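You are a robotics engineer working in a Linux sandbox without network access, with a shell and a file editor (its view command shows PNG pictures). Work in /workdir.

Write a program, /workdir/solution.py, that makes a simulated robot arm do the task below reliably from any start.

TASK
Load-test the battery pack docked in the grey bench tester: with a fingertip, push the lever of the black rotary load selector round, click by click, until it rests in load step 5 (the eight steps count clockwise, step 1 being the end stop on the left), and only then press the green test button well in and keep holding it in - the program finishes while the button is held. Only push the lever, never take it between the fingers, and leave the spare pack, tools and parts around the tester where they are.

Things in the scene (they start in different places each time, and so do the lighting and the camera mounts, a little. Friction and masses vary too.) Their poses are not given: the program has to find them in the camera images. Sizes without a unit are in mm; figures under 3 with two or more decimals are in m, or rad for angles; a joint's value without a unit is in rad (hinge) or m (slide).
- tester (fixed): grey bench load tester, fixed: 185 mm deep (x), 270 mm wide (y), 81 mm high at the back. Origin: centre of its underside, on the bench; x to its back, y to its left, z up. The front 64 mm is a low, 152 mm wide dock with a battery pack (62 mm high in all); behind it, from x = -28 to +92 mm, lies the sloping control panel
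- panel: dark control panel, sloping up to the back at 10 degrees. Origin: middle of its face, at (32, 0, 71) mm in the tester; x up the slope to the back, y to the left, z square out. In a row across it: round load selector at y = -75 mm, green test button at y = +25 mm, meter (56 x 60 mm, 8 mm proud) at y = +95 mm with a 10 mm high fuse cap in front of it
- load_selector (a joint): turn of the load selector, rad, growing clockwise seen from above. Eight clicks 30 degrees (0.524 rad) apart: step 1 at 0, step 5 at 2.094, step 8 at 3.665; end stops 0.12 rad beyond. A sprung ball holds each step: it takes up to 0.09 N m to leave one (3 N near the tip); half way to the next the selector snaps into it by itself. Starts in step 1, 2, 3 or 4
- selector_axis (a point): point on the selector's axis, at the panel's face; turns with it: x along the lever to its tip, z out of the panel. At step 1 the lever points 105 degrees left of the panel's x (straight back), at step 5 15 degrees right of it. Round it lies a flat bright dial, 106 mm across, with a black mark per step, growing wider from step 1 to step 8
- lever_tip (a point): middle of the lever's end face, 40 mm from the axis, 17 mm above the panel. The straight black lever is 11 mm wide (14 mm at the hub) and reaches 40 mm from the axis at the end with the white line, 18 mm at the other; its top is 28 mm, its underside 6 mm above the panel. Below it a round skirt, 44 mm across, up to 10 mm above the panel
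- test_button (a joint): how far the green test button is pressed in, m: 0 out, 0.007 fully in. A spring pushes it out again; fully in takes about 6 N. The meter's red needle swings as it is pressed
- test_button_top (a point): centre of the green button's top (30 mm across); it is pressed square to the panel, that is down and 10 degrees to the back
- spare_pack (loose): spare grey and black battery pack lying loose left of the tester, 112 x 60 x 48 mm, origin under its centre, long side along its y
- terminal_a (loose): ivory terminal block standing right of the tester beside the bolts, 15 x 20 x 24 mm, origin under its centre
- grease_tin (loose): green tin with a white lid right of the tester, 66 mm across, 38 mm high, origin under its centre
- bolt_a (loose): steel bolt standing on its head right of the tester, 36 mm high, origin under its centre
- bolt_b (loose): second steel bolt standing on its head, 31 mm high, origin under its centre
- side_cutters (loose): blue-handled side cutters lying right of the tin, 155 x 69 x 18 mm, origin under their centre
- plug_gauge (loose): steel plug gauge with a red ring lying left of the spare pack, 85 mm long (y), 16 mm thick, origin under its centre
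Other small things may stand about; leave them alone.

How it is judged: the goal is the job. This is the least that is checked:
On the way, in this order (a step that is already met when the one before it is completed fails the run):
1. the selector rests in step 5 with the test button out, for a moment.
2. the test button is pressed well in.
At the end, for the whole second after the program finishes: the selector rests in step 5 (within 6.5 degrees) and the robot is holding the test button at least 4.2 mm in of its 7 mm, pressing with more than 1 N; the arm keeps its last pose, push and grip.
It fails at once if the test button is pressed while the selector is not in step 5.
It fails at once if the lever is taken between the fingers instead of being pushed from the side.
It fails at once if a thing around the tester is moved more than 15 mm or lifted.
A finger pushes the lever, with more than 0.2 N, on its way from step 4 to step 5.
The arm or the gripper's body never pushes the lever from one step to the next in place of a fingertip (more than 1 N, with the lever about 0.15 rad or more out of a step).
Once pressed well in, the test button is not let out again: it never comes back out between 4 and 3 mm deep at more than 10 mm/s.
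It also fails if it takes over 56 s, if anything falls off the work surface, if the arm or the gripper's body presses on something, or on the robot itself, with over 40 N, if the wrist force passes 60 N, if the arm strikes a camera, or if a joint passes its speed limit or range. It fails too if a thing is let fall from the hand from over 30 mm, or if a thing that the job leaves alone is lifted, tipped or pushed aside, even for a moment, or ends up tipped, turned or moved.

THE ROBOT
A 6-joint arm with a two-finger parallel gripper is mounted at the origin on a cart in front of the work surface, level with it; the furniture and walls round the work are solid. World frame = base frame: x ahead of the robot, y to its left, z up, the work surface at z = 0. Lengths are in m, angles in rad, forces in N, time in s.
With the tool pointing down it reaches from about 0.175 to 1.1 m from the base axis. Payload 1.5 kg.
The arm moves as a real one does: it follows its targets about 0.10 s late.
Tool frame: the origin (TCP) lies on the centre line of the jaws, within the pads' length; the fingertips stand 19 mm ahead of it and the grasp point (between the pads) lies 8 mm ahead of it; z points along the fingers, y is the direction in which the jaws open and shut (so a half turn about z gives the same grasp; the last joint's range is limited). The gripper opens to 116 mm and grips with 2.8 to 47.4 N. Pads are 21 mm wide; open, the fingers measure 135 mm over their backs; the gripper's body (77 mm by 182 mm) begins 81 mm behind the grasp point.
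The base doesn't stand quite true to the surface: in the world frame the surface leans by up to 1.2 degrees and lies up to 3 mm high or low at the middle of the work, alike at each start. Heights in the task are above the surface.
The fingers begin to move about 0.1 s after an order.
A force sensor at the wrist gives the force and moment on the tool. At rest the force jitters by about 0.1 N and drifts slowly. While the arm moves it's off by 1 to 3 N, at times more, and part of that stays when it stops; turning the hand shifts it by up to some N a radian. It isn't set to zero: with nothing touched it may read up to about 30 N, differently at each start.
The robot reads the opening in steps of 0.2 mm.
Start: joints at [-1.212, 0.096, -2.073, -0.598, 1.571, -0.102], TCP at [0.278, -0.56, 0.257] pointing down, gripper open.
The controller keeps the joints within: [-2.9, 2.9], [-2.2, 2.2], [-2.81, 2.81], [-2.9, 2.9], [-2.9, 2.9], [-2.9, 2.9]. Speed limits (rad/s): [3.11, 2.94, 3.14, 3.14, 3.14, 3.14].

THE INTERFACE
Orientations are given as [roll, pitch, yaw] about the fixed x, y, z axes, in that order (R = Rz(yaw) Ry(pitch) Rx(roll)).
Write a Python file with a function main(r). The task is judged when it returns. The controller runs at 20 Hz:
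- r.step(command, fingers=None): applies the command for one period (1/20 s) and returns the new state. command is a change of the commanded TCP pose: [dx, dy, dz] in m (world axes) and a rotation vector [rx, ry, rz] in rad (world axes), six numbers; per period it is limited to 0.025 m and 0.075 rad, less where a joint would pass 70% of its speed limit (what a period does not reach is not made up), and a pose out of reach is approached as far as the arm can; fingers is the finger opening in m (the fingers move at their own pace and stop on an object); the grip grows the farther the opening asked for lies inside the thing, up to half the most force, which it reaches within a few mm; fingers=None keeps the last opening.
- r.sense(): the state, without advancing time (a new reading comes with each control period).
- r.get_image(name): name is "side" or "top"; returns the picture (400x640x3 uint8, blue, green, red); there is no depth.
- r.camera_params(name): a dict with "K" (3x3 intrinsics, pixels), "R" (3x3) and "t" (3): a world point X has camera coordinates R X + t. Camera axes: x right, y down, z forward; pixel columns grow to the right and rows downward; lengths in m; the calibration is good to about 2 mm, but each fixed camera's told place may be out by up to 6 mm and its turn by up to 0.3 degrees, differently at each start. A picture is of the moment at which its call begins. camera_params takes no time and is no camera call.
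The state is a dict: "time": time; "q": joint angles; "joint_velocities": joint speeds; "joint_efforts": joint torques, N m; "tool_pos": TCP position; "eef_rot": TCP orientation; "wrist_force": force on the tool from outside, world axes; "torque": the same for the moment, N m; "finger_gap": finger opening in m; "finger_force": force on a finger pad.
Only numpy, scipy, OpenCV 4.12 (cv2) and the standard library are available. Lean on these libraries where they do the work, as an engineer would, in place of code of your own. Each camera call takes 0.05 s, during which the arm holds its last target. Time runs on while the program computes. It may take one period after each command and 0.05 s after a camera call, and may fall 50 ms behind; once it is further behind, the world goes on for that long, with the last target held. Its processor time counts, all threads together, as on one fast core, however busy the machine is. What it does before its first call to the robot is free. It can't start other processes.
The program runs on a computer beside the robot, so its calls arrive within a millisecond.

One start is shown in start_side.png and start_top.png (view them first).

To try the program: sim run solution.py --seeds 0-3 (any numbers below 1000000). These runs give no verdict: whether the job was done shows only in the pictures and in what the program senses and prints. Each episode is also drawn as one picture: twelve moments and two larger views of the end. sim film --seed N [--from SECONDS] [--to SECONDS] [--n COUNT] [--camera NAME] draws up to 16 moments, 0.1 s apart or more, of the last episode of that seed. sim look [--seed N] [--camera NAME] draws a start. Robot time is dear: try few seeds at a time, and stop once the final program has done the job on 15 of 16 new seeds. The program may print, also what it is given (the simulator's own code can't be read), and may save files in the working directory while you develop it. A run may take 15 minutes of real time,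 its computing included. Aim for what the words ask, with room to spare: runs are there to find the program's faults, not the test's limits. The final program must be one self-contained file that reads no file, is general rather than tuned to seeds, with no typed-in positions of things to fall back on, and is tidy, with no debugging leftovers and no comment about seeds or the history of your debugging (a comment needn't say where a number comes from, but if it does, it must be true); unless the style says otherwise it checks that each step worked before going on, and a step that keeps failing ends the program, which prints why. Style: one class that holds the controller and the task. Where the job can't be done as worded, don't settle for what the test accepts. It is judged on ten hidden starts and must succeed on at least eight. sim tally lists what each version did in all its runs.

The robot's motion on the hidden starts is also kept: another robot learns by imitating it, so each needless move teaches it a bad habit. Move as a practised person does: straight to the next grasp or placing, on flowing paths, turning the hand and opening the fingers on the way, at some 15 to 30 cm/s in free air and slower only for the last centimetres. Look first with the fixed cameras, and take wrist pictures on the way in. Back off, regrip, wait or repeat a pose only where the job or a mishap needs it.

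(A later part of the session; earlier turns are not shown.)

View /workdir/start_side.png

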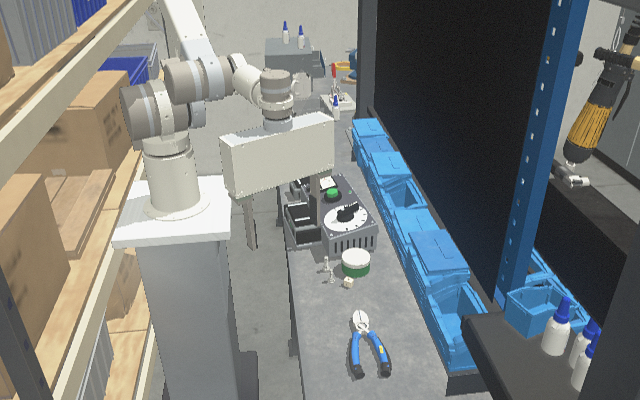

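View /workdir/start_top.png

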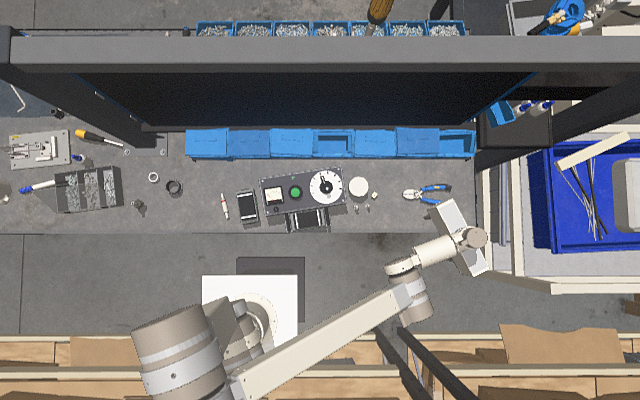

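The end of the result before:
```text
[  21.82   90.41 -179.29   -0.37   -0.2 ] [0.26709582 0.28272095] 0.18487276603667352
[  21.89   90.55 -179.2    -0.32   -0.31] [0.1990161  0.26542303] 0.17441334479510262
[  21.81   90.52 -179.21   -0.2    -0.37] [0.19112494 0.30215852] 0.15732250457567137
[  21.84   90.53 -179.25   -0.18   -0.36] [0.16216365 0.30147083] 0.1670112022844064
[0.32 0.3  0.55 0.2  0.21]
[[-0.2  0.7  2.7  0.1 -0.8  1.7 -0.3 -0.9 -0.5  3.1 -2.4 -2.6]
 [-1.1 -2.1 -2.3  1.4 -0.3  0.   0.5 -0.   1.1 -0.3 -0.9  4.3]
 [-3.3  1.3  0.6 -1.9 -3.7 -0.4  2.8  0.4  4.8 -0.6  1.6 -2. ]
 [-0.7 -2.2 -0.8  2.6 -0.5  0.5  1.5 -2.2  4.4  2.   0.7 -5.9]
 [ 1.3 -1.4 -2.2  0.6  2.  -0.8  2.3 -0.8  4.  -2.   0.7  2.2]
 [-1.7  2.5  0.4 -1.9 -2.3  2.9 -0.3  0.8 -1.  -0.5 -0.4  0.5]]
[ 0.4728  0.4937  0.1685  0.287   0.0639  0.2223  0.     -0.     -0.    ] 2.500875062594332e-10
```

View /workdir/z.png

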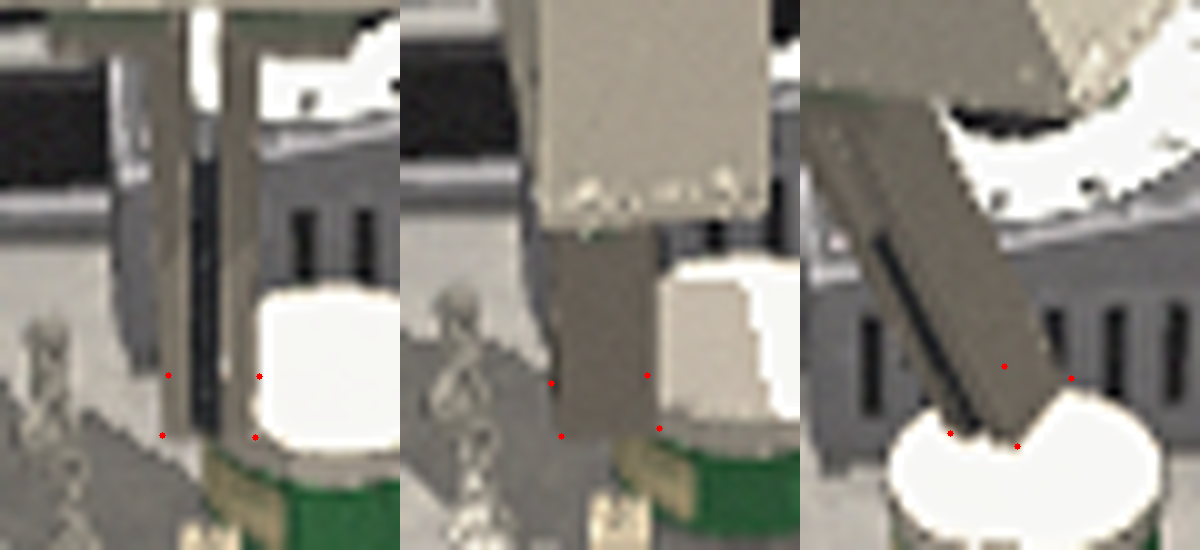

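```bash
cd /workdir; cat > solution.py <<'E'
"""Load-test the docked battery pack: push the selector to step 5, then hold the test button in."""
import itertools

import cv2
import numpy as np
from scipy.interpolate import BPoly, interp1d
from scipy.ndimage import map_coordinates
from scipy.optimize import least_squares
from scipy.spatial.transform import Rotation

PERIOD = 0.05
CAMERAS = ("top", "side")
UP = np.array([0.0, 0.0, 1.0])

# The dial frame has the panel's axes and its origin on the selector's axis, in the panel's face.
PANEL_SLOPE = np.radians(10)
DIAL_HEIGHT = 0.071
DIAL_RADIUS = 0.053
SKIRT_RADIUS, SKIRT_TOP = 0.022, 0.010
LEVER_HALF_WIDTH = 0.0055
LEVER_BOX = np.array(list(itertools.product(
    (-0.018, 0.040), (-LEVER_HALF_WIDTH, LEVER_HALF_WIDTH), (0.006, 0.028))))
STEPS = range(1, 9)
GOAL_STEP = 5
BUTTON_TOP = np.array([0.0, 0.100, 0.018])
BUTTON_RADIUS = 0.015

# The hand, in the tool frame.
TIP_AHEAD = 0.019
TIP_HALF_SIZE = np.array([0.0105, 0.0095])      # both fingers, shut
BODY_HALF_SIZE = np.array([0.022, 0.091])       # bright upper face of the gripper's body
BODY_FACE_Z = -0.1793

# Pushing the lever.
HAND_YAW = np.radians(-135)                     # one finger's back leads all the way from step 1 to 5
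PUSH_RADIUS = 0.032
PUSH_HEIGHT = 0.016                             # over the skirt, well below the lever's top
CLEAR_HEIGHT = 0.040                            # over everything on the panel
LEAD_IN = np.radians(20)                        # the finger comes down this far from the lever
STOP_SHORT = np.radians(4)                      # the sprung ball does the rest

# Pressing the button.
HOVER = 0.010
HOLD_FORCE = 10.0
FORCE_LIMIT = 20.0

FREE_SPEED, NEAR_SPEED, PUSH_SPEED, PRESS_SPEED = 0.28, 0.10, 0.05, 0.025
ACCELERATION = 0.7
ATTEMPTS = 3


def circle(centre, radius, count=48):
    """Points of a level circle and their counter-clockwise tangents."""
    angle = np.linspace(0, 2 * np.pi, count, endpoint=False)
    radial = np.c_[np.cos(angle), np.sin(angle), np.zeros(count)]
    return centre + radius * radial, np.cross(UP, radial)


def bezier(*controls):
    return BPoly(np.array(controls)[:, None], [0, 1])(np.linspace(0, 1, 100))


def lever_angle(step):
    """Direction of the lever in the dial frame, counter-clockwise from x."""
    return np.radians(105 - 30 * (step - 1))


class LoadTest:
    """Perception, motion control and the task sequence. A step that fails raises RuntimeError."""

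    def __init__(self, robot):
        self.robot = robot
        self.state = robot.sense()
        self.target_pos = np.array(self.state["tool_pos"])
        self.target_rot = Rotation.from_euler("xyz", self.state["eef_rot"])
        self.cameras = {name: robot.camera_params(name) for name in CAMERAS}
        self.camera_errors = {name: np.zeros(6) for name in CAMERAS}
        self.dial_pos = None
        self.dial_rot = None

    # ---------------------------------------------------------------- geometry

    def place_dial(self, position, yaw):
        self.dial_pos = np.array(position)
        self.dial_rot = Rotation.from_euler("yz", [-PANEL_SLOPE, yaw])

    def to_world(self, points):
        return self.dial_rot.apply(points) + self.dial_pos

    def to_dial(self, points):
        return self.dial_rot.apply(points - self.dial_pos, inverse=True)

    def project(self, name, points):
        """Pixels of world points, allowing for the camera's estimated shift and turn."""
        camera, error = self.cameras[name], self.camera_errors[name]
        local = points @ np.transpose(camera["R"]) + camera["t"]
        local = Rotation.from_rotvec(error[3:]).apply(local) + error[:3]
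        pixels = local @ np.transpose(camera["K"])
        return pixels[..., :2] / pixels[..., 2:]

    def back_project(self, name, pixel, height):
        """World point at the given height that the uncorrected camera sees at this pixel."""
        camera = self.cameras[name]
        eye = -np.transpose(camera["R"]) @ camera["t"]
        ray = np.transpose(camera["R"]) @ np.linalg.solve(camera["K"], [*pixel, 1.0])
        return eye + ray * (height - eye[2]) / ray[2]

    def dial_outline(self):
        points, tangents = circle(np.zeros(3), DIAL_RADIUS, 72)
        return self.to_world(points), self.dial_rot.apply(tangents)

    def button_outline(self):
        points, tangents = circle(BUTTON_TOP, BUTTON_RADIUS)
        return self.to_world(points), self.dial_rot.apply(tangents)

    def body_outline(self):
        """The two ends of the gripper body's upper face; the wrist hides its middle."""
        end = [(x, 1, -1, 0) for x in np.linspace(-0.75, 0.75, 14)]
        end += [(x, y, 0, x) for x in (-1, 1) for y in np.linspace(0.45, 0.93, 12)]
        both = np.vstack([end, np.negative(end)])
        points = np.c_[both[:, :2] * BODY_HALF_SIZE, np.full(len(both), BODY_FACE_Z)]
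        tangents = np.c_[both[:, 2:], np.zeros(len(both))]
        rot = Rotation.from_euler("xyz", self.state["eef_rot"])
        return rot.apply(points) + self.state["tool_pos"], rot.apply(tangents)

    # -------------------------------------------------------------- perception

    def edge_scores(self, name, plane, outline, shifts):
        """How well a bright patch ends at the outline (at most 1), for each shift in pixels."""
        points, tangents = outline
        pixels = self.project(name, points)
        along = self.project(name, points + 0.001 * tangents) - pixels
        outward = along[:, ::-1] * [-1, 1] / np.linalg.norm(along, axis=1, keepdims=True)
        shifted = pixels + np.reshape(shifts, (-1, 1, 2))
        inner, outer = (map_coordinates(plane, (shifted + side * outward).T[::-1], float, order=1)
                        for side in (-0.7, 0.7))
        return np.tanh((inner - outer) / 120).mean(axis=0)

    def match_outline(self, name, plane, outline):
        """Mean pixel of the outline slid onto the picture's edges, or None if it isn't there."""
        best = np.zeros(2)
        for reach, spacing in ((9, 1.0), (0.9, 0.15)):
            ticks = np.arange(-reach, reach + spacing / 2, spacing)
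            shifts = best + np.array(list(itertools.product(ticks, ticks)))
            scores = self.edge_scores(name, plane, outline, shifts)
            best = shifts[scores.argmax()]
        if scores.max() < 0.15:
            return None
        return self.project(name, outline[0]).mean(axis=0) + best

    def spot_tester(self, image):
        """Rough dial position and yaw from the top picture: a green blob with the dial beside it."""
        green = cv2.inRange(cv2.cvtColor(image, cv2.COLOR_BGR2HSV), (45, 80, 60), (85, 255, 255))
        _, _, stats, centres = cv2.connectedComponentsWithStats(green)
        nearby = list(itertools.product((-1, 0, 1), repeat=2))
        best_score, best_pose = 0.2, None
        for area, centre in zip(stats[1:, cv2.CC_STAT_AREA], centres[1:]):
            if not 30 < area < 160:
                continue
            for yaw in np.radians(np.arange(-60, 61, 4)):
                self.place_dial(np.zeros(3), yaw)
                offset = self.to_world(BUTTON_TOP)
                position = self.back_project("top", centre, DIAL_HEIGHT + offset[2]) - offset
                self.place_dial(position, yaw)
                score = self.edge_scores("top", image[..., 1], self.dial_outline(), nearby).max()
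                if score > best_score:
                    best_score, best_pose = score, (position, yaw)
        return best_pose

    def locate_tester(self, images):
        """Fit the tester's pose and both cameras' errors; the gripper ties the pictures to the arm."""
        rough = self.spot_tester(images["top"])
        if rough is None:
            return False
        self.place_dial(*rough)
        landmarks = [*itertools.product(CAMERAS, (self.body_outline, self.dial_outline)),
                     ("top", self.button_outline)]
        seen = [self.match_outline(name, images[name][..., 1], outline()) for name, outline in landmarks]
        if any(pixel is None for pixel in seen):
            return False

        def residuals(x):
            self.place_dial(x[:3], x[3])
            self.camera_errors = dict(zip(CAMERAS, x[4:].reshape(2, 6)))
            expected = [self.project(name, outline()[0]).mean(axis=0) for name, outline in landmarks]
            return np.r_[np.subtract(expected, seen).ravel() / 0.25,
                         (x[2] - DIAL_HEIGHT) / 0.0025, x[4:] / 0.0025]

        fit = least_squares(residuals, np.r_[rough[0], rough[1], np.zeros(12)], max_nfev=3)
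        return np.abs(residuals(fit.x)).max() < 4

    def read_step(self, name, image):
        """The step whose silhouette best explains the black on the dial, or None if none does."""
        rim = self.project(name, self.to_world(circle(np.zeros(3), DIAL_RADIUS - 0.003)[0]))
        left, top, width, height = cv2.boundingRect(rim.astype(np.float32))
        grey = image[top:top + height, left:left + width, 1]

        def silhouette(points):
            zoom = 4
            pixels = (self.project(name, self.to_world(points)) - (left, top) + 0.5) * zoom
            mask = np.zeros((height * zoom, width * zoom), np.float32)
            cv2.fillConvexPoly(mask, cv2.convexHull(pixels.astype(np.int32)), 1.0)
            return cv2.resize(mask, (width, height), interpolation=cv2.INTER_AREA)

        skirt = silhouette(np.vstack([circle(z * UP, SKIRT_RADIUS)[0] for z in (0, SKIRT_TOP)]))
        ring = (silhouette(circle(np.zeros(3), DIAL_RADIUS - 0.003)[0]) > 0.9) & (skirt < 0.1)
        black = np.clip(0.6 - grey[ring] / (np.median(grey[ring]) + 1), 0, None)
        scores = {step: cv2.matchTemplate(black.astype(np.float32), silhouette(
            Rotation.from_euler("z", lever_angle(step)).apply(LEVER_BOX))[ring],
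            cv2.TM_CCORR_NORMED).item() for step in STEPS}
        second, best = sorted(STEPS, key=scores.get)[-2:]
        return best if scores[best] > max(0.4, scores[second] + 0.1) else None

    def survey(self):
        """Find the tester and return the step its selector is in."""
        for _ in range(ATTEMPTS):
            images = {name: self.robot.get_image(name) for name in CAMERAS}
            self.state = self.robot.sense()
            if self.locate_tester(images):
                step = self.read_step("top", images["top"]) or self.read_step("side", images["side"])
                if step:
                    return step
        raise RuntimeError("the tester and its lever were not found in the pictures")

    def check_step(self):
        """The selector's step as the side camera sees it; the arm is in the top camera's way."""
        for _ in range(ATTEMPTS):
            step = self.read_step("side", self.robot.get_image("side"))
            if step:
                return step
        raise RuntimeError("the selector's step cannot be read, so the button stays unpressed")

    # ------------------------------------------------------------------ motion

    def hand_rot(self):
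        """Working orientation: fingers square to the panel."""
        return self.dial_rot * Rotation.from_euler("xz", [np.pi, HAND_YAW])

    def tip_target(self):
        """Commanded middle of the fingertips, in the dial frame."""
        return self.to_dial(self.target_pos + self.target_rot.apply(TIP_AHEAD * UP))

    def force(self):
        """Wrist force in the dial frame's axes."""
        return self.dial_rot.apply(self.state["wrist_force"], inverse=True)

    def command(self, tip, rot):
        """One control period towards a fingertip position in the dial frame, fingers shut."""
        pos = self.to_world(tip) - rot.apply(TIP_AHEAD * UP)
        change = np.r_[pos - self.target_pos, (rot * self.target_rot.inv()).as_rotvec()]
        self.state = self.robot.step(change, fingers=0.0)
        self.target_pos, self.target_rot = pos, rot

    def follow(self, *legs):
        """Flow through (fingertip points, top speed) legs, turning the hand on the way."""
        points = np.vstack([self.tip_target(), *(leg[1:] for leg, _ in legs)])
        limits = np.concatenate([[0.0], *(np.full(len(leg) - 1, speed) for leg, speed in legs)])
        lengths = np.linalg.norm(np.diff(points, axis=0), axis=1) + 1e-9
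        distance = np.r_[0, np.cumsum(lengths)]
        bend = np.gradient(np.gradient(points, distance, axis=0), distance, axis=0)
        limits = np.minimum(limits, np.sqrt(ACCELERATION / (np.linalg.norm(bend, axis=1) + 1e-9)))
        limits[-1] = PRESS_SPEED
        gaps = np.abs(distance[:, None] - distance)
        speeds = np.sqrt((limits ** 2 + 2 * ACCELERATION * gaps).min(axis=1))
        times = np.r_[0, np.cumsum(2 * lengths / (speeds[1:] + speeds[:-1]))]

        tip_at = interp1d(times, points, axis=0)
        start_rot = self.target_rot
        turn = (self.hand_rot() * start_rot.inv()).as_rotvec()
        turn_time = times[len(legs[0][0]) - 1]
        free_force = self.force()
        for time in np.linspace(0, times[-1], int(np.ceil(times[-1] / PERIOD)) + 1)[1:]:
            share = 0.5 - 0.5 * np.cos(np.pi * min(time / turn_time, 1))
            self.command(tip_at(time), Rotation.from_rotvec(share * turn) * start_rot)
            if np.linalg.norm(self.force() - free_force) > FORCE_LIMIT:
                return False
        return True


def main(r):
    pass
E
cat > off.py <<'E'
import pickle,time,glob,sys,numpy as np,cv2,solution as S
class Fake:
    def __init__(s,d):s.d=d
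    def sense(s):return s.d['s']
    def camera_params(s,n):return s.d[n][1]
    def get_image(s,n):return s.d[n][0]
mt=cv2.matchTemplate;L=[]
def spy(*a):
    v=mt(*a);L.append(round(v.item(),2));return v
cv2.matchTemplate=spy
np.set_printoptions(suppress=True,linewidth=200)
T=[]
for f in sorted(glob.glob('data/s*.pkl')):
    d=pickle.load(open(f,'rb'));t=S.LoadTest(Fake(d));t0=time.process_time();L.clear();st=t.survey();dt=time.process_time()-t0
    print(f,st,t.read_step('side',d['side'][0]),t.dial_pos.round(4),t.dial_rot.as_euler('xyz',degrees=True)[2].round(1),round(dt,3),L)
    print('   ',[round(t.edge_scores(n,d[n][0][...,1],o(),[0,0])[0],2) for n in S.CAMERAS for o in(t.body_outline,t.dial_outline,t.button_outline)],(np.r_[tuple(t.camera_errors.values())]*1e3).round(1))
    for n,w,z in(('top',30,6),('side',30,6)):
        o=(t.project(n,t.to_world([0,.03,0.01]))-w).astype(int);im=cv2.resize(d[n][0][o[1]:o[1]+2*w,o[0]:o[0]+2*w],None,fx=z,fy=z,interpolation=cv2.INTER_CUBIC)
        for P in(t.dial_outline()[0][::2],t.button_outline()[0][::4],t.to_world(S.Rotation.from_euler('z',S.lever_angle(st)).apply(S.LEVER_BOX))):
            for u in t.project(n,P):cv2.circle(im,tuple(((u-o+.5)*z).astype(int).tolist()),1,(0,0,255),-1)
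        T.append(im)
cv2.imwrite('z.png',np.vstack([np.hstack(T[i:i+4]) for i in (0,4,8)]))
E
python3 off.py
```

View /workdir/z.png

```text
Traceback (most recent call last):
  File "/workdir/off.py", line 14, in <module>
    d=pickle.load(open(f,'rb'));t=S.LoadTest(Fake(d));t0=time.process_time();L.clear();st=t.survey();dt=time.process_time()-t0
                                                                                          ~~~~~~~~^^
  File "/workdir/solution.py", line 223, in survey
    raise RuntimeError("the tester and its lever were not found in the pictures")
RuntimeError: the tester and its lever were not found in the pictures
```

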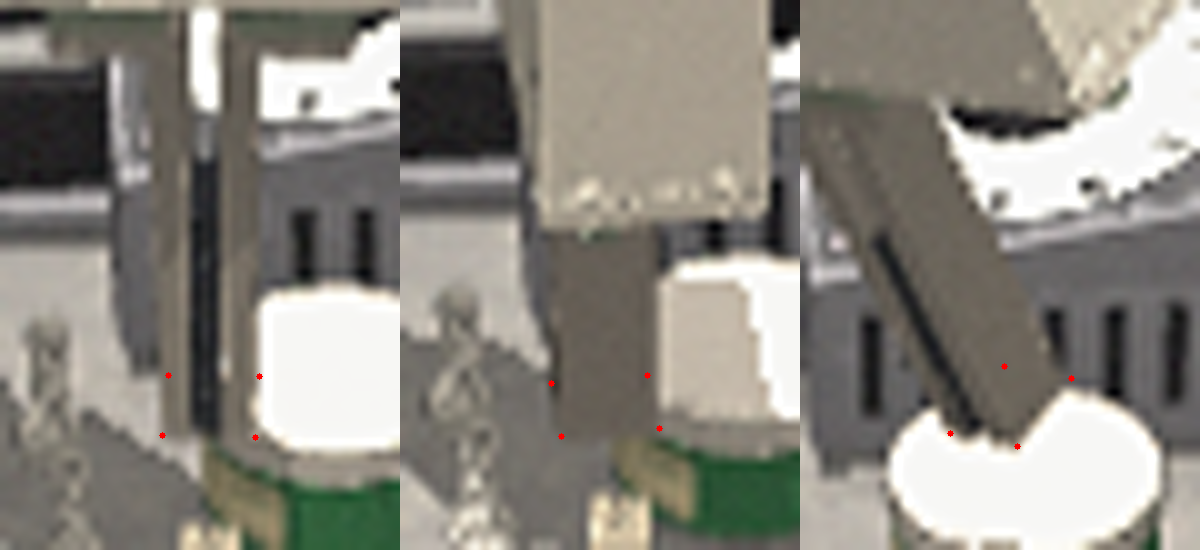

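```bash
cd /workdir; sed -i 's/end = \[(x, 1, -1, 0)/end = [(x, 1, 1, 0)/; s/end += \[(x, y, 0, x)/end += [(x, y, 0, -x)/' solution.py; python3 off.py
```

View /workdir/z.png

```text
data/s0.pkl 4 None [ 0.4124 -0.2875  0.0746] -9.8 0.068 [-0.0, 0.0, 0.0, 0.62, 0.02, -0.0, 0.0, 0.0, 0.07, 0.27, 0.62, 0.77, 0.69, 0.25, 0.05, 0.14]
    [np.float64(0.52), np.float64(0.75), np.float64(0.75), np.float64(0.45), np.float64(0.47), np.float64(0.56)] [-0.6 -1.1  0.6  3.   0.2  1.3  1.5  0.7  1.3  0.8 -1.   0.6]
data/s1.pkl 2 2 [ 0.4352 -0.1765  0.0722] 8.8 0.056 [0.02, 0.54, 0.0, 0.0, 0.0, 0.0, 0.0, 0.0, 0.38, 0.68, 0.4, 0.27, 0.2, 0.19, 0.29, 0.5]
    [np.float64(0.65), np.float64(0.67), np.float64(0.76), np.float64(0.39), np.float64(0.48), np.float64(0.03)] [-3.5  1.4  1.3 -1.  -3.6  1.1  2.9  1.   0.6 -0.2  2.   0.2]
data/s2.pkl 3 3 [ 0.4107 -0.2817  0.075 ] -7.8 0.062 [0.0, 0.0, 0.5, 0.01, 0.0, -0.0, -0.0, 0.03, 0.11, 0.41, 0.71, 0.52, 0.45, 0.11, 0.1, 0.21]
    [np.float64(0.61), np.float64(0.74), np.float64(0.77), np.float64(0.48), np.float64(0.4), np.float64(0.62)] [-0.8 -2.2  1.   2.6 -0.2 -0.3  1.6 -1.   0.8  2.8  0.9 -0.1]
data/s3.pkl 1 1 [ 0.4204 -0.2882  0.0728] 2.1 0.061 [0.54, 0.0, -0.0, 0.0, 0.0, 0.0, -0.0, 0.0, 0.76, 0.24, 0.17, 0.25, 0.33, 0.4, 0.44, 0.19]
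    [np.float64(0.69), np.float64(0.77), np.float64(0.71), np.float64(0.54), np.float64(0.52), np.float64(0.67)] [ 1.6 -1.1 -0.3  1.2  2.  -0.3  2.5  0.9  0.6 -0.   2.   0.1]
data/s4.pkl 3 3 [ 0.419  -0.2532  0.075 ] -8.0 0.058 [0.0, -0.0, 0.65, -0.0, -0.0, -0.0, -0.0, 0.0, 0.18, 0.44, 0.7, 0.52, 0.44, 0.16, 0.13, 0.24]
    [np.float64(0.7), np.float64(0.7), np.float64(0.84), np.float64(0.53), np.float64(0.38), np.float64(0.55)] [-2.2  2.8  1.5 -1.5 -1.6  2.4  0.6  1.5  1.2  0.8 -0.9 -0.1]
data/s5.pkl 1 1 [ 0.4231 -0.2073  0.074 ] -4.3 0.06 [0.54, -0.0, -0.0, 0.0, -0.0, 0.0, -0.0, 0.0, 0.53, 0.15, 0.24, 0.22, 0.19, 0.25, 0.3, 0.13]
    [np.float64(0.73), np.float64(0.74), np.float64(0.83), np.float64(0.65), np.float64(0.58), np.float64(0.41)] [-1.3  0.4  1.2 -0.2 -1.   0.6 -1.2 -1.2  0.3  2.7 -1.3 -0.4]
```

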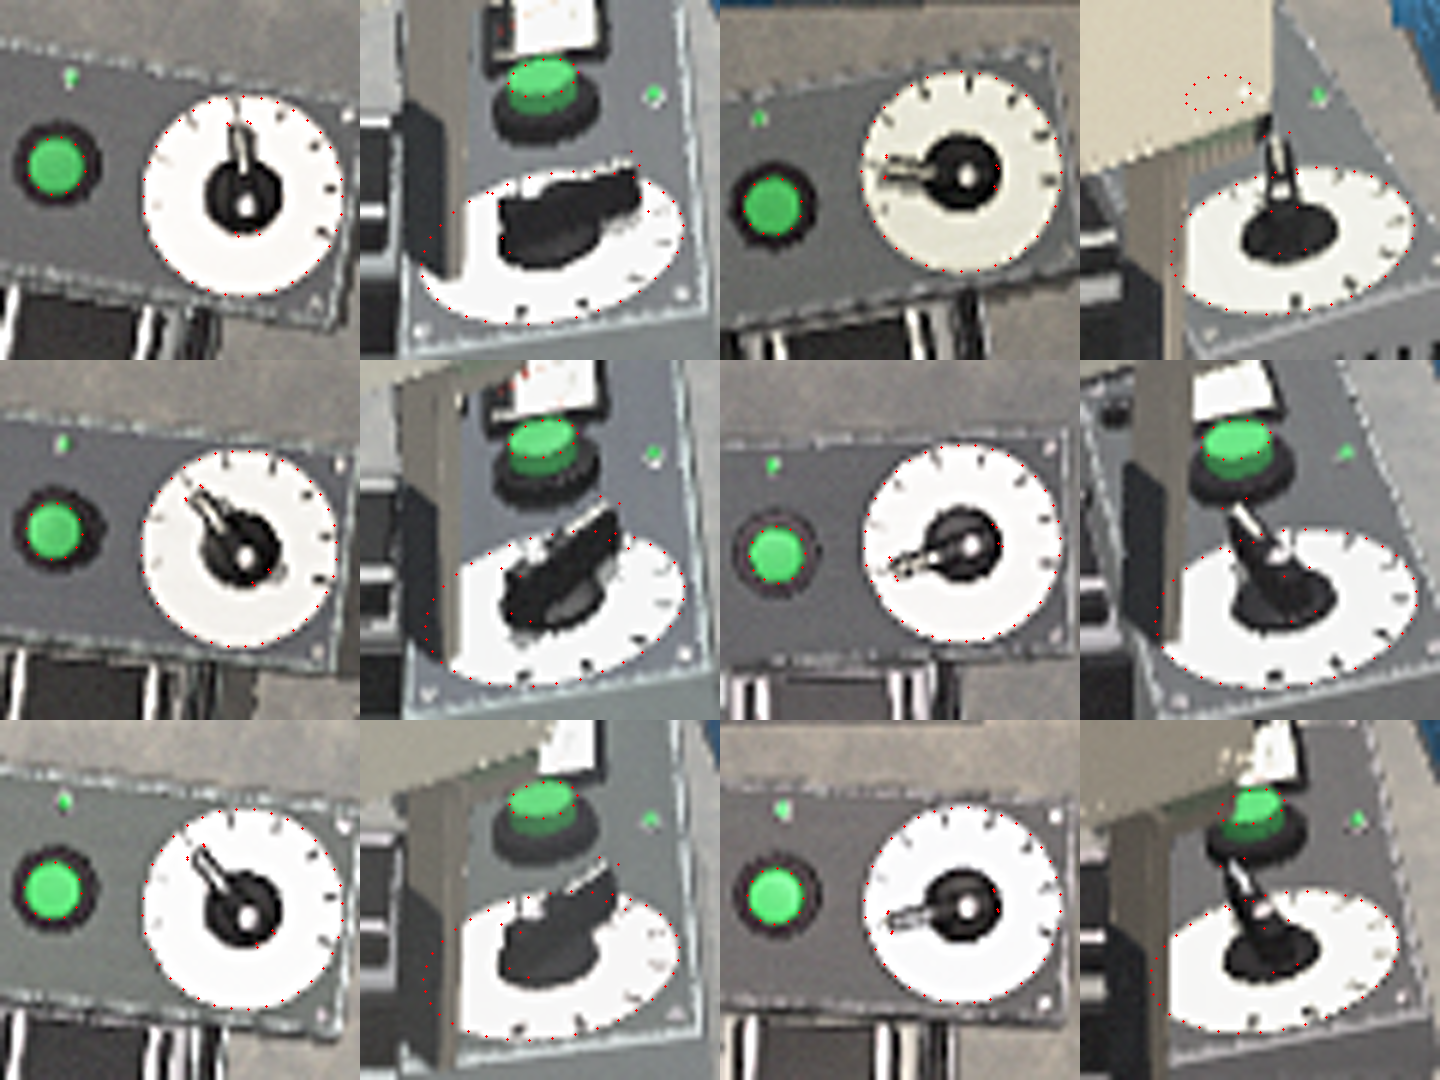

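```bash
cd /workdir; python3 - <<'E'
s=open('solution.py').read()
s=s.replace("0.100, 0.018]","0.100, 0.019]")
s=s[:s.index("\n\ndef main(r)")]+'''
    # -------------------------------------------------------------------- task

    def beside_lever(self, angle, side):
        """Where the fingertips just touch the lever at this angle; side +1 pushes clockwise."""
        skew = angle - HAND_YAW
        offset = LEVER_HALF_WIDTH + TIP_HALF_SIZE @ np.abs([np.sin(skew), np.cos(skew)])
        return Rotation.from_euler("z", angle).apply([PUSH_RADIUS, side * offset, PUSH_HEIGHT])

    def push_lever(self, step):
        """Swoop down beside the lever and sweep it round, through each click, to the goal step."""
        side = np.sign(GOAL_STEP - step)
        angles = np.linspace(lever_angle(step) + side * LEAD_IN / 2,
                             lever_angle(GOAL_STEP) + side * STOP_SHORT, 50)
        sweep = np.array([self.beside_lever(angle, side) for angle in angles])
        entry = self.beside_lever(lever_angle(step) + side * LEAD_IN, side)
        here, gate = self.tip_target(), above(entry, CLEAR_HEIGHT)
        approach = bezier(here, above(here, 2 * CLEAR_HEIGHT), above(entry, 2 * CLEAR_HEIGHT), gate)
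        self.follow((approach, FREE_SPEED), (bezier(gate, entry, entry, sweep[0]), NEAR_SPEED),
                    (sweep, PUSH_SPEED))

    def move_over_button(self):
        here, hover = self.tip_target(), BUTTON_TOP + HOVER * UP
        lifted = above(here, CLEAR_HEIGHT)
        self.follow((bezier(here, lifted, lifted, hover + 0.025 * UP, hover), FREE_SPEED))

    def press_button(self):
        """Press square to the panel, ever slower as the force grows, and stay there."""
        free_force = self.force()[2]
        tip, load = self.tip_target(), 0.0
        while load < HOLD_FORCE:
            if tip[2] < 0.003:
                raise RuntimeError("the button was not felt where the cameras saw it")
            tip[2] -= PERIOD * PRESS_SPEED * np.clip(1 - load / 7, 0.12, 1)
            self.command(tip, self.target_rot)
            load = self.force()[2] - free_force

    def run(self):
        step = self.survey()
        for _ in range(ATTEMPTS):
            if step != GOAL_STEP:
                self.push_lever(step)
            self.move_over_button()
            step = self.check_step()
            if step == GOAL_STEP:
                return self.press_button()
        raise RuntimeError(f"the selector is still in step {step}, so the button stays unpressed")


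def main(r):
    try:
        LoadTest(r).run()
    except RuntimeError as failure:
        print(f"Load test stopped: {failure}")
'''
s=s.replace('''                return False
        return True
''','''                raise RuntimeError("the hand met something that does not give way")
''')
s=s.replace('''def lever_angle(''','''def above(point, height):
    """The point, raised to at least this height."""
    return np.r_[point[:2], max(point[2], height)]


def lever_angle(''')
s=s.replace("scores[second] + 0.1)","scores[second] + 0.04)")
open('solution.py','w').write(s)
E
cat > tail.txt <<'E'


class Spy:
    def __init__(s,r): s.r=r; s.log=[]; s.ims=[]
    def sense(s): return s.r.sense()
    def camera_params(s,n): return s.r.camera_params(n)
    def get_image(s,n):
        im=s.r.get_image(n); s.ims.append((n,im,s.r.sense())); return im
    def step(s,c,fingers=None):
        st=s.r.step(c,fingers); s.log.append((np.array(c),st)); return st
def main(r):
    import pickle
    sp=Spy(r); t=LoadTest(sp); p0=t.target_pos.copy()
    try: t.run()
    except RuntimeError as e: print("STOP",e)
    n=len(sp.log)
    for _ in range(10): sp.step(np.zeros(6))
    k=int(abs(t.dial_pos[1])*1e5)
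    pickle.dump(dict(log=sp.log,ims=sp.ims,n=n,p0=p0,pos=t.dial_pos,rot=t.dial_rot.as_quat(),cams=t.cameras,err=t.camera_errors),open(f'/workdir/data/r{k}.pkl','wb'))
    print('saved',k)
E
cat > show.py <<'E'
import pickle,sys,numpy as np
from scipy.spatial.transform import Rotation as Ro
np.set_printoptions(suppress=True,linewidth=200,precision=1,floatmode='fixed')
d=pickle.load(open(sys.argv[1],'rb'));R=Ro.from_quat(d['rot']);p=d['p0'].copy();f0=d['log'][0][1]['wrist_force']
for i,(c,s) in enumerate(d['log']):
    p+=c[:3];tip=R.inv().apply(s['tool_pos']+Ro.from_euler('xyz',s['eef_rot']).apply([0,0,.019])-d['pos'])
    if i>30 or i%4==0:print(f"{s['time']:.2f} v{np.linalg.norm(c[:3])*2e4:4.0f} w{np.linalg.norm(c[3:]):.3f}",tip*1e3,R.inv().apply(s['tool_pos']-p)*1e3,R.inv().apply(s['wrist_force']-f0),f"{s['q'][2]:.2f} {s['finger_gap']:.3f}",'END' if i==d['n']-1 else '')
E
cat solution.py tail.txt > dev.py; sim run dev.py --seeds 5; python3 show.py data/r*.pkl
```

```text
seed 5: ran (7.66 s, 0.06 s of it while the program computed)
  peaks (forces smoothed over 0.04 s; joint_speed as a share of its limit): {'wrist_N': 27.68, 'joint_speed': 0.48}
  printed:
    saved 20735
seed 5 drawn, picture: /workdir/pics/film_8_5.png
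1 run
0.21 v  17 w0.002 [ -88.0 -361.6  181.7] [-0.1 -0.8  0.2] [0.0 0.0 0.0] -2.07 0.116 
0.41 v 153 w0.022 [ -86.7 -357.3  181.7] [ -1.6 -16.0   5.5] [ 0.7 -0.3  0.6] -2.08 0.102 
0.61 v 275 w0.039 [ -81.7 -324.0  172.5] [ -3.1 -27.4   9.0] [ 0.0 -0.9  0.5] -2.14 0.076 
0.81 v 275 w0.051 [ -73.9 -271.9  157.5] [ -2.9 -27.9   9.5] [ 0.6  2.1 -1.4] -2.24 0.050 
1.01 v 276 w0.057 [ -65.8 -219.4  141.9] [ -2.4 -27.8  10.0] [-1.5  1.5  2.4] -2.33 0.023 
1.21 v 276 w0.056 [ -57.8 -167.4  125.5] [ -2.1 -27.8  10.5] [-0.4  1.0  1.1] -2.43 0.001 
1.41 v 277 w0.049 [ -49.9 -115.5  107.9] [ -1.8 -27.7  11.1] [ 2.3 -2.0 -0.8] -2.51 0.000 
1.61 v 277 w0.036 [-41.7 -64.3  89.5] [ -1.1 -27.3  13.0] [ 1.3  1.2 -1.7] -2.59 0.000 
1.76 v 223 w0.023 [-34.4 -27.0  75.3] [  1.1 -23.4  15.6] [ 0.3 -1.3  1.3] -2.64 0.000 
1.81 v 189 w0.019 [-32.8 -15.7  69.5] [  1.5 -20.0  14.9] [ 0.9 -0.6 -0.2] -2.65 0.000 
1.86 v 155 w0.014 [-31.6  -5.9  63.8] [  1.9 -16.2  14.0] [ 1.5  0.3 -0.3] -2.66 0.000 
1.91 v 120 w0.009 [-30.6   2.0  58.4] [  2.3 -12.2  13.1] [ 1.9  0.4 -0.2] -2.67 0.000 
1.96 v  87 w0.004 [-29.9   7.9  53.3] [ 2.7 -8.0 12.0] [1.0 0.0 0.5] -2.67 0.000 
2.01 v  90 w0.000 [-29.4  11.8  48.7] [ 3.2 -4.4 11.8] [1.5 0.4 0.3] -2.67 0.000 
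2.06 v  99 w0.000 [-29.0  13.5  44.4] [ 3.6 -2.6 12.5] [2.2 0.1 0.2] -2.68 0.000 
2.11 v  99 w0.000 [-28.6  13.8  40.0] [ 3.9 -2.4 13.1] [ 1.8 -0.2 -0.1] -2.68 0.000 
2.16 v  98 w0.000 [-28.7  13.7  35.2] [ 3.8 -2.6 13.2] [ 1.8 -0.5  0.2] -2.68 0.000 
2.21 v  77 w0.000 [-29.2  13.8  30.0] [ 3.0 -3.1 11.8] [0.8 0.4 0.1] -2.68 0.000 
2.26 v  45 w0.000 [-29.9  14.3  24.9] [ 1.8 -3.8  8.5] [ 0.7 -0.9 -0.7] -2.68 0.000 
2.31 v  54 w0.000 [-30.7  15.3  20.6] [-0.0 -5.2  4.6] [ 0.8 -1.8 -0.5] -2.68 0.000 
2.36 v  57 w0.000 [-30.8  17.1  18.0] [-1.6 -6.0  2.0] [ 0.1 -1.0 -0.6] -2.68 0.000 
2.41 v  49 w0.000 [-30.1  19.4  17.0] [-2.3 -5.6  1.0] [ 0.5 -1.6 -0.7] -2.68 0.000 
2.46 v  49 w0.000 [-28.8  22.1  17.0] [-2.6 -4.8  1.0] [ 0.8 -1.0  0.6] -2.68 0.000 
2.51 v  49 w0.000 [-27.7  24.8  16.9] [-3.3 -3.8  0.9] [ 1.6 -0.7  0.0] -2.68 0.000 
2.56 v  49 w0.000 [-26.8  27.4  16.7] [-4.3 -2.7  0.7] [ 1.5 -1.0 -0.6] -2.68 0.000 
2.61 v  49 w0.000 [-25.9  29.1  16.7] [-5.5 -2.4  0.7] [-2.0 -5.0 -1.0] -2.68 0.000 
2.66 v  49 w0.000 [-24.2  30.4  16.9] [-5.9 -2.3  0.9] [-2.3 -4.8 -1.7] -2.67 0.000 
2.71 v  49 w0.000 [-21.6  31.8  17.1] [-5.6 -2.0  1.1] [-1.8 -3.1 -1.6] -2.67 0.000 
2.76 v  49 w0.000 [-18.7  32.9  17.4] [-5.0 -1.8  1.4] [-1.0 -2.2 -1.7] -2.67 0.000 
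2.81 v  49 w0.000 [-15.5  33.8  17.8] [-4.1 -1.6  1.8] [ 0.5 -0.8 -0.3] -2.66 0.000 
2.86 v  49 w0.000 [-12.4  34.6  17.9] [-3.5 -1.4  1.9] [ 0.6 -0.3 -0.3] -2.66 0.000 
2.91 v  49 w0.000 [-9.7 35.2 17.8] [-3.2 -1.2  1.8] [-2.6 -1.8  0.9] -2.65 0.000 
2.96 v  49 w0.000 [-7.9 35.6 17.3] [-3.8 -0.9  1.3] [-2.6 -1.8  1.2] -2.65 0.000 
3.01 v  49 w0.000 [-5.8 36.2 17.0] [-4.2 -0.4  1.0] [-2.7 -2.3  0.5] -2.64 0.000 
3.06 v  49 w0.000 [-3.5 36.5 16.8] [-4.3  0.1  0.8] [-2.2 -1.6  0.1] -2.64 0.000 
3.11 v  49 w0.000 [-1.0 36.6 16.7] [-4.2  0.5  0.7] [-1.6 -1.0  0.0] -2.63 0.000 
3.16 v  49 w0.000 [ 1.8 36.3 16.8] [-4.0  0.7  0.8] [-0.1 -1.8  0.1] -2.63 0.000 
3.21 v  49 w0.000 [ 4.6 35.7 16.9] [-3.5  0.9  0.9] [ 1.0 -0.8  0.3] -2.62 0.000 
3.26 v  49 w0.000 [ 7.4 35.0 17.1] [-3.0  1.1  1.1] [ 0.4 -0.3  0.8] -2.61 0.000 
3.31 v  49 w0.000 [10.0 34.1 17.3] [-2.7  1.0  1.3] [ 1.1 -0.6  0.7] -2.61 0.000 
3.36 v  49 w0.000 [11.7 33.4 16.9] [-3.4  0.9  0.9] [-4.6  2.4  5.4] -2.60 0.000 
3.41 v  49 w0.000 [13.0 33.0 16.4] [-4.4  1.3  0.4] [-5.9  1.7  3.8] -2.60 0.000 
3.46 v  49 w0.000 [14.6 32.5 16.0] [-5.0  1.8  0.0] [-5.2  0.9  1.2] -2.60 0.000 
3.51 v  49 w0.000 [16.7 31.8 15.9] [-5.1  2.2 -0.1] [-2.9  1.3 -0.5] -2.59 0.000 
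3.56 v  49 w0.000 [19.3 30.7 16.0] [-4.6  2.4  0.0] [-0.2  0.2 -0.6] -2.58 0.000 
3.61 v  49 w0.000 [22.4 29.1 16.6] [-3.4  2.4  0.6] [ 0.5  0.1 -0.1] -2.58 0.000 
3.66 v  49 w0.000 [25.0 27.8 16.7] [-2.7  2.8  0.7] [-5.3  4.0  0.5] -2.57 0.000 
3.71 v  49 w0.000 [26.4 27.1 16.3] [-2.9  3.8  0.3] [-3.2  3.6  1.2] -2.57 0.000 
3.76 v  49 w0.000 [28.0 26.2 16.0] [-2.9  5.0  0.0] [-3.1  2.6  0.2] -2.56 0.000 
3.81 v  49 w0.000 [29.7 25.3 15.9] [-2.5  6.1 -0.1] [-2.2  2.9 -0.6] -2.56 0.000 
3.86 v  49 w0.000 [31.5 23.7 16.0] [-1.9  6.7 -0.0] [-0.8  2.2 -1.0] -2.55 0.000 
3.91 v  49 w0.000 [33.3 21.4 16.3] [-1.1  6.6  0.3] [-0.1  1.9 -1.5] -2.55 0.000 
3.96 v  38 w0.000 [35.1 18.6 16.7] [0.0 5.5 0.7] [ 0.8  0.6 -0.3] -2.54 0.000 
4.01 v  17 w0.000 [36.6 15.6 17.2] [1.4 2.6 0.3] [ 2.2 -0.5 -0.7] -2.54 0.000 
4.06 v  47 w0.000 [37.2 13.6 17.6] [ 2.1  0.5 -1.6] [ 2.1 -0.7  0.9] -2.54 0.000 
4.11 v  80 w0.000 [36.4 12.9 17.3] [ 1.4 -0.3 -5.8] [ 1.2 -0.4 -0.4] -2.54 0.000 
4.16 v 101 w0.000 [35.4 13.0 18.5] [ 0.9 -1.2 -9.7] [ 1.1  0.1 -2.5] -2.54 0.000 
4.21 v  89 w0.000 [35.6 13.1 22.2] [ 1.9 -3.4 -9.7] [ 1.7 -0.4 -1.3] -2.54 0.000 
4.26 v 103 w0.000 [37.0 12.8 28.2] [ 4.8 -7.3 -6.9] [2.3 0.8 0.1] -2.54 0.000 
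4.31 v 135 w0.000 [37.9 13.2 34.1] [  7.9 -12.7  -3.7] [ 1.2 -1.2  1.0] -2.54 0.000 
4.36 v 167 w0.000 [37.3 15.8 38.8] [ 10.2 -17.4  -1.2] [ 2.6 -1.0  0.7] -2.55 0.000 
4.41 v 199 w0.000 [35.3 21.0 42.0] [ 11.9 -21.3   0.4] [ 2.4 -0.7  0.6] -2.55 0.000 
4.46 v 231 w0.000 [32.2 28.4 44.2] [ 13.1 -24.6   1.5] [2.0 0.6 0.7] -2.57 0.000 
4.51 v 247 w0.000 [28.3 37.7 45.7] [ 13.8 -26.7   2.6] [ 0.5 -0.5  0.3] -2.58 0.000 
4.56 v 218 w0.000 [23.6 48.7 46.1] [ 13.2 -25.9   3.5] [ 1.1 -0.2  0.2] -2.60 0.000 
4.61 v 186 w0.000 [18.1 60.1 45.5] [ 11.2 -23.0   4.1] [ 1.5  0.8 -1.4] -2.61 0.000 
4.66 v 154 w0.000 [13.4 70.6 44.6] [  9.4 -19.4   5.0] [ 2.0  0.3 -1.0] -2.63 0.000 
4.71 v 122 w0.000 [10.0 79.4 43.4] [  8.0 -15.8   6.4] [ 0.7  0.8 -0.2] -2.64 0.000 
4.76 v  91 w0.000 [ 7.5 86.3 42.0] [  6.8 -12.0   7.9] [0.8 1.4 0.1] -2.65 0.000 
4.81 v  69 w0.000 [ 6.0 91.6 40.4] [ 5.9 -8.1  9.4] [ 0.2  0.3 -0.4] -2.66 0.000 
4.86 v  40 w0.000 [ 4.7 95.2 37.6] [ 4.6 -4.8  8.6] [0.3 1.0 0.6] -2.66 0.000 
4.96 v  25 w0.000 [ 1.7 98.2 31.1] [ 1.7 -1.7  3.4] [ 0.4  0.4 -0.9] -2.66 0.000 
5.01 v  25 w0.000 [ 1.1 98.5 29.3] [ 1.2 -1.5  2.8] [ 0.9 -0.2 -0.5] -2.66 0.000 
5.06 v  25 w0.000 [ 1.3 98.4 28.3] [ 1.3 -1.6  3.1] [ 1.4  0.2 -0.1] -2.66 0.000 
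5.11 v  25 w0.000 [ 1.4 98.3 27.4] [ 1.4 -1.7  3.4] [ 1.5  0.2 -0.2] -2.66 0.000 
5.16 v  25 w0.000 [ 1.5 98.4 26.3] [ 1.5 -1.6  3.5] [ 2.1 -0.4  0.1] -2.66 0.000 
5.21 v  25 w0.000 [ 1.4 98.5 25.0] [ 1.4 -1.5  3.5] [ 1.4 -0.6  0.4] -2.66 0.000 
5.26 v  25 w0.000 [ 1.3 98.6 23.7] [ 1.3 -1.3  3.5] [ 1.7 -0.4 -0.2] -2.66 0.000 
5.31 v  25 w0.000 [ 1.2 98.8 22.4] [ 1.2 -1.2  3.4] [ 1.9 -0.8 -0.9] -2.66 0.000 
5.36 v  25 w0.000 [ 1.1 99.0 21.0] [ 1.1 -1.0  3.3] [ 1.4  0.1 -0.6] -2.66 0.000 
5.41 v  25 w0.000 [ 1.0 99.0 19.8] [ 1.0 -0.9  3.3] [ 1.1 -0.1  2.5] -2.66 0.000 
5.46 v  18 w0.000 [ 1.0 99.0 18.6] [ 1.0 -0.9  3.0] [ 0.9 -0.7  2.5] -2.66 0.000 
5.51 v  18 w0.000 [ 1.0 99.0 17.5] [ 1.0 -0.9  2.9] [ 1.8 -2.1  3.8] -2.66 0.000 
5.56 v  14 w0.000 [ 1.0 99.0 16.6] [ 0.9 -0.9  2.6] [ 3.2 -2.6  3.9] -2.66 0.000 
5.61 v  13 w0.000 [ 1.0 99.0 15.8] [ 0.9 -0.9  2.5] [ 3.6 -3.1  3.9] -2.66 0.000 
5.66 v  13 w0.000 [ 0.9 99.0 15.1] [ 0.9 -0.9  2.4] [ 4.0 -3.7  4.5] -2.66 0.000 
5.71 v  11 w0.000 [ 0.9 99.0 14.5] [ 0.9 -0.9  2.4] [ 4.4 -3.7  5.7] -2.66 0.000 
5.76 v   7 w0.000 [ 0.9 99.0 13.9] [ 0.9 -0.9  2.2] [ 4.5 -3.6  5.4] -2.66 0.000 
5.81 v   8 w0.000 [ 0.9 99.0 13.5] [ 0.9 -0.9  2.1] [ 4.8 -4.1  6.1] -2.66 0.000 
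5.86 v   5 w0.000 [ 1.0 99.0 13.2] [ 0.9 -1.0  2.1] [ 2.9 -3.3 11.3] -2.66 0.000 END
5.91 v   0 w0.000 [ 1.1 98.9 13.0] [ 1.0 -1.0  1.9] [-4.0 -0.7 21.7] -2.66 0.000 
5.96 v   0 w0.000 [ 1.1 98.9 12.9] [ 1.0 -1.0  1.8] [-7.0  0.5 26.2] -2.66 0.001 
6.01 v   0 w0.000 [ 1.1 98.9 12.9] [ 1.0 -1.0  1.8] [-7.1  0.3 26.0] -2.66 0.001 
6.06 v   0 w0.000 [ 1.1 98.9 12.9] [ 1.0 -1.0  1.9] [-7.1  0.3 26.0] -2.66 0.001 
6.11 v   0 w0.000 [ 1.1 98.9 12.9] [ 1.0 -1.0  1.9] [-7.2 -0.2 26.1] -2.66 0.001 
6.16 v   0 w0.000 [ 1.1 98.9 12.9] [ 1.0 -1.0  1.9] [-7.1  0.1 26.2] -2.66 0.001 
6.21 v   0 w0.000 [ 1.1 98.9 12.9] [ 1.0 -1.0  1.8] [-7.1  0.1 26.0] -2.66 0.001 
6.26 v   0 w0.000 [ 1.1 98.9 12.9] [ 1.0 -1.0  1.8] [-6.9  0.1 26.1] -2.66 0.001 
6.31 v   0 w0.000 [ 1.1 98.9 12.9] [ 1.0 -1.0  1.8] [-6.9  0.2 26.1] -2.66 0.001 
6.36 v   0 w0.000 [ 1.1 98.9 12.9] [ 1.0 -1.0  1.8] [-7.3  0.3 26.4] -2.66 0.001
```

View /workdir/pics/film_8_5.png

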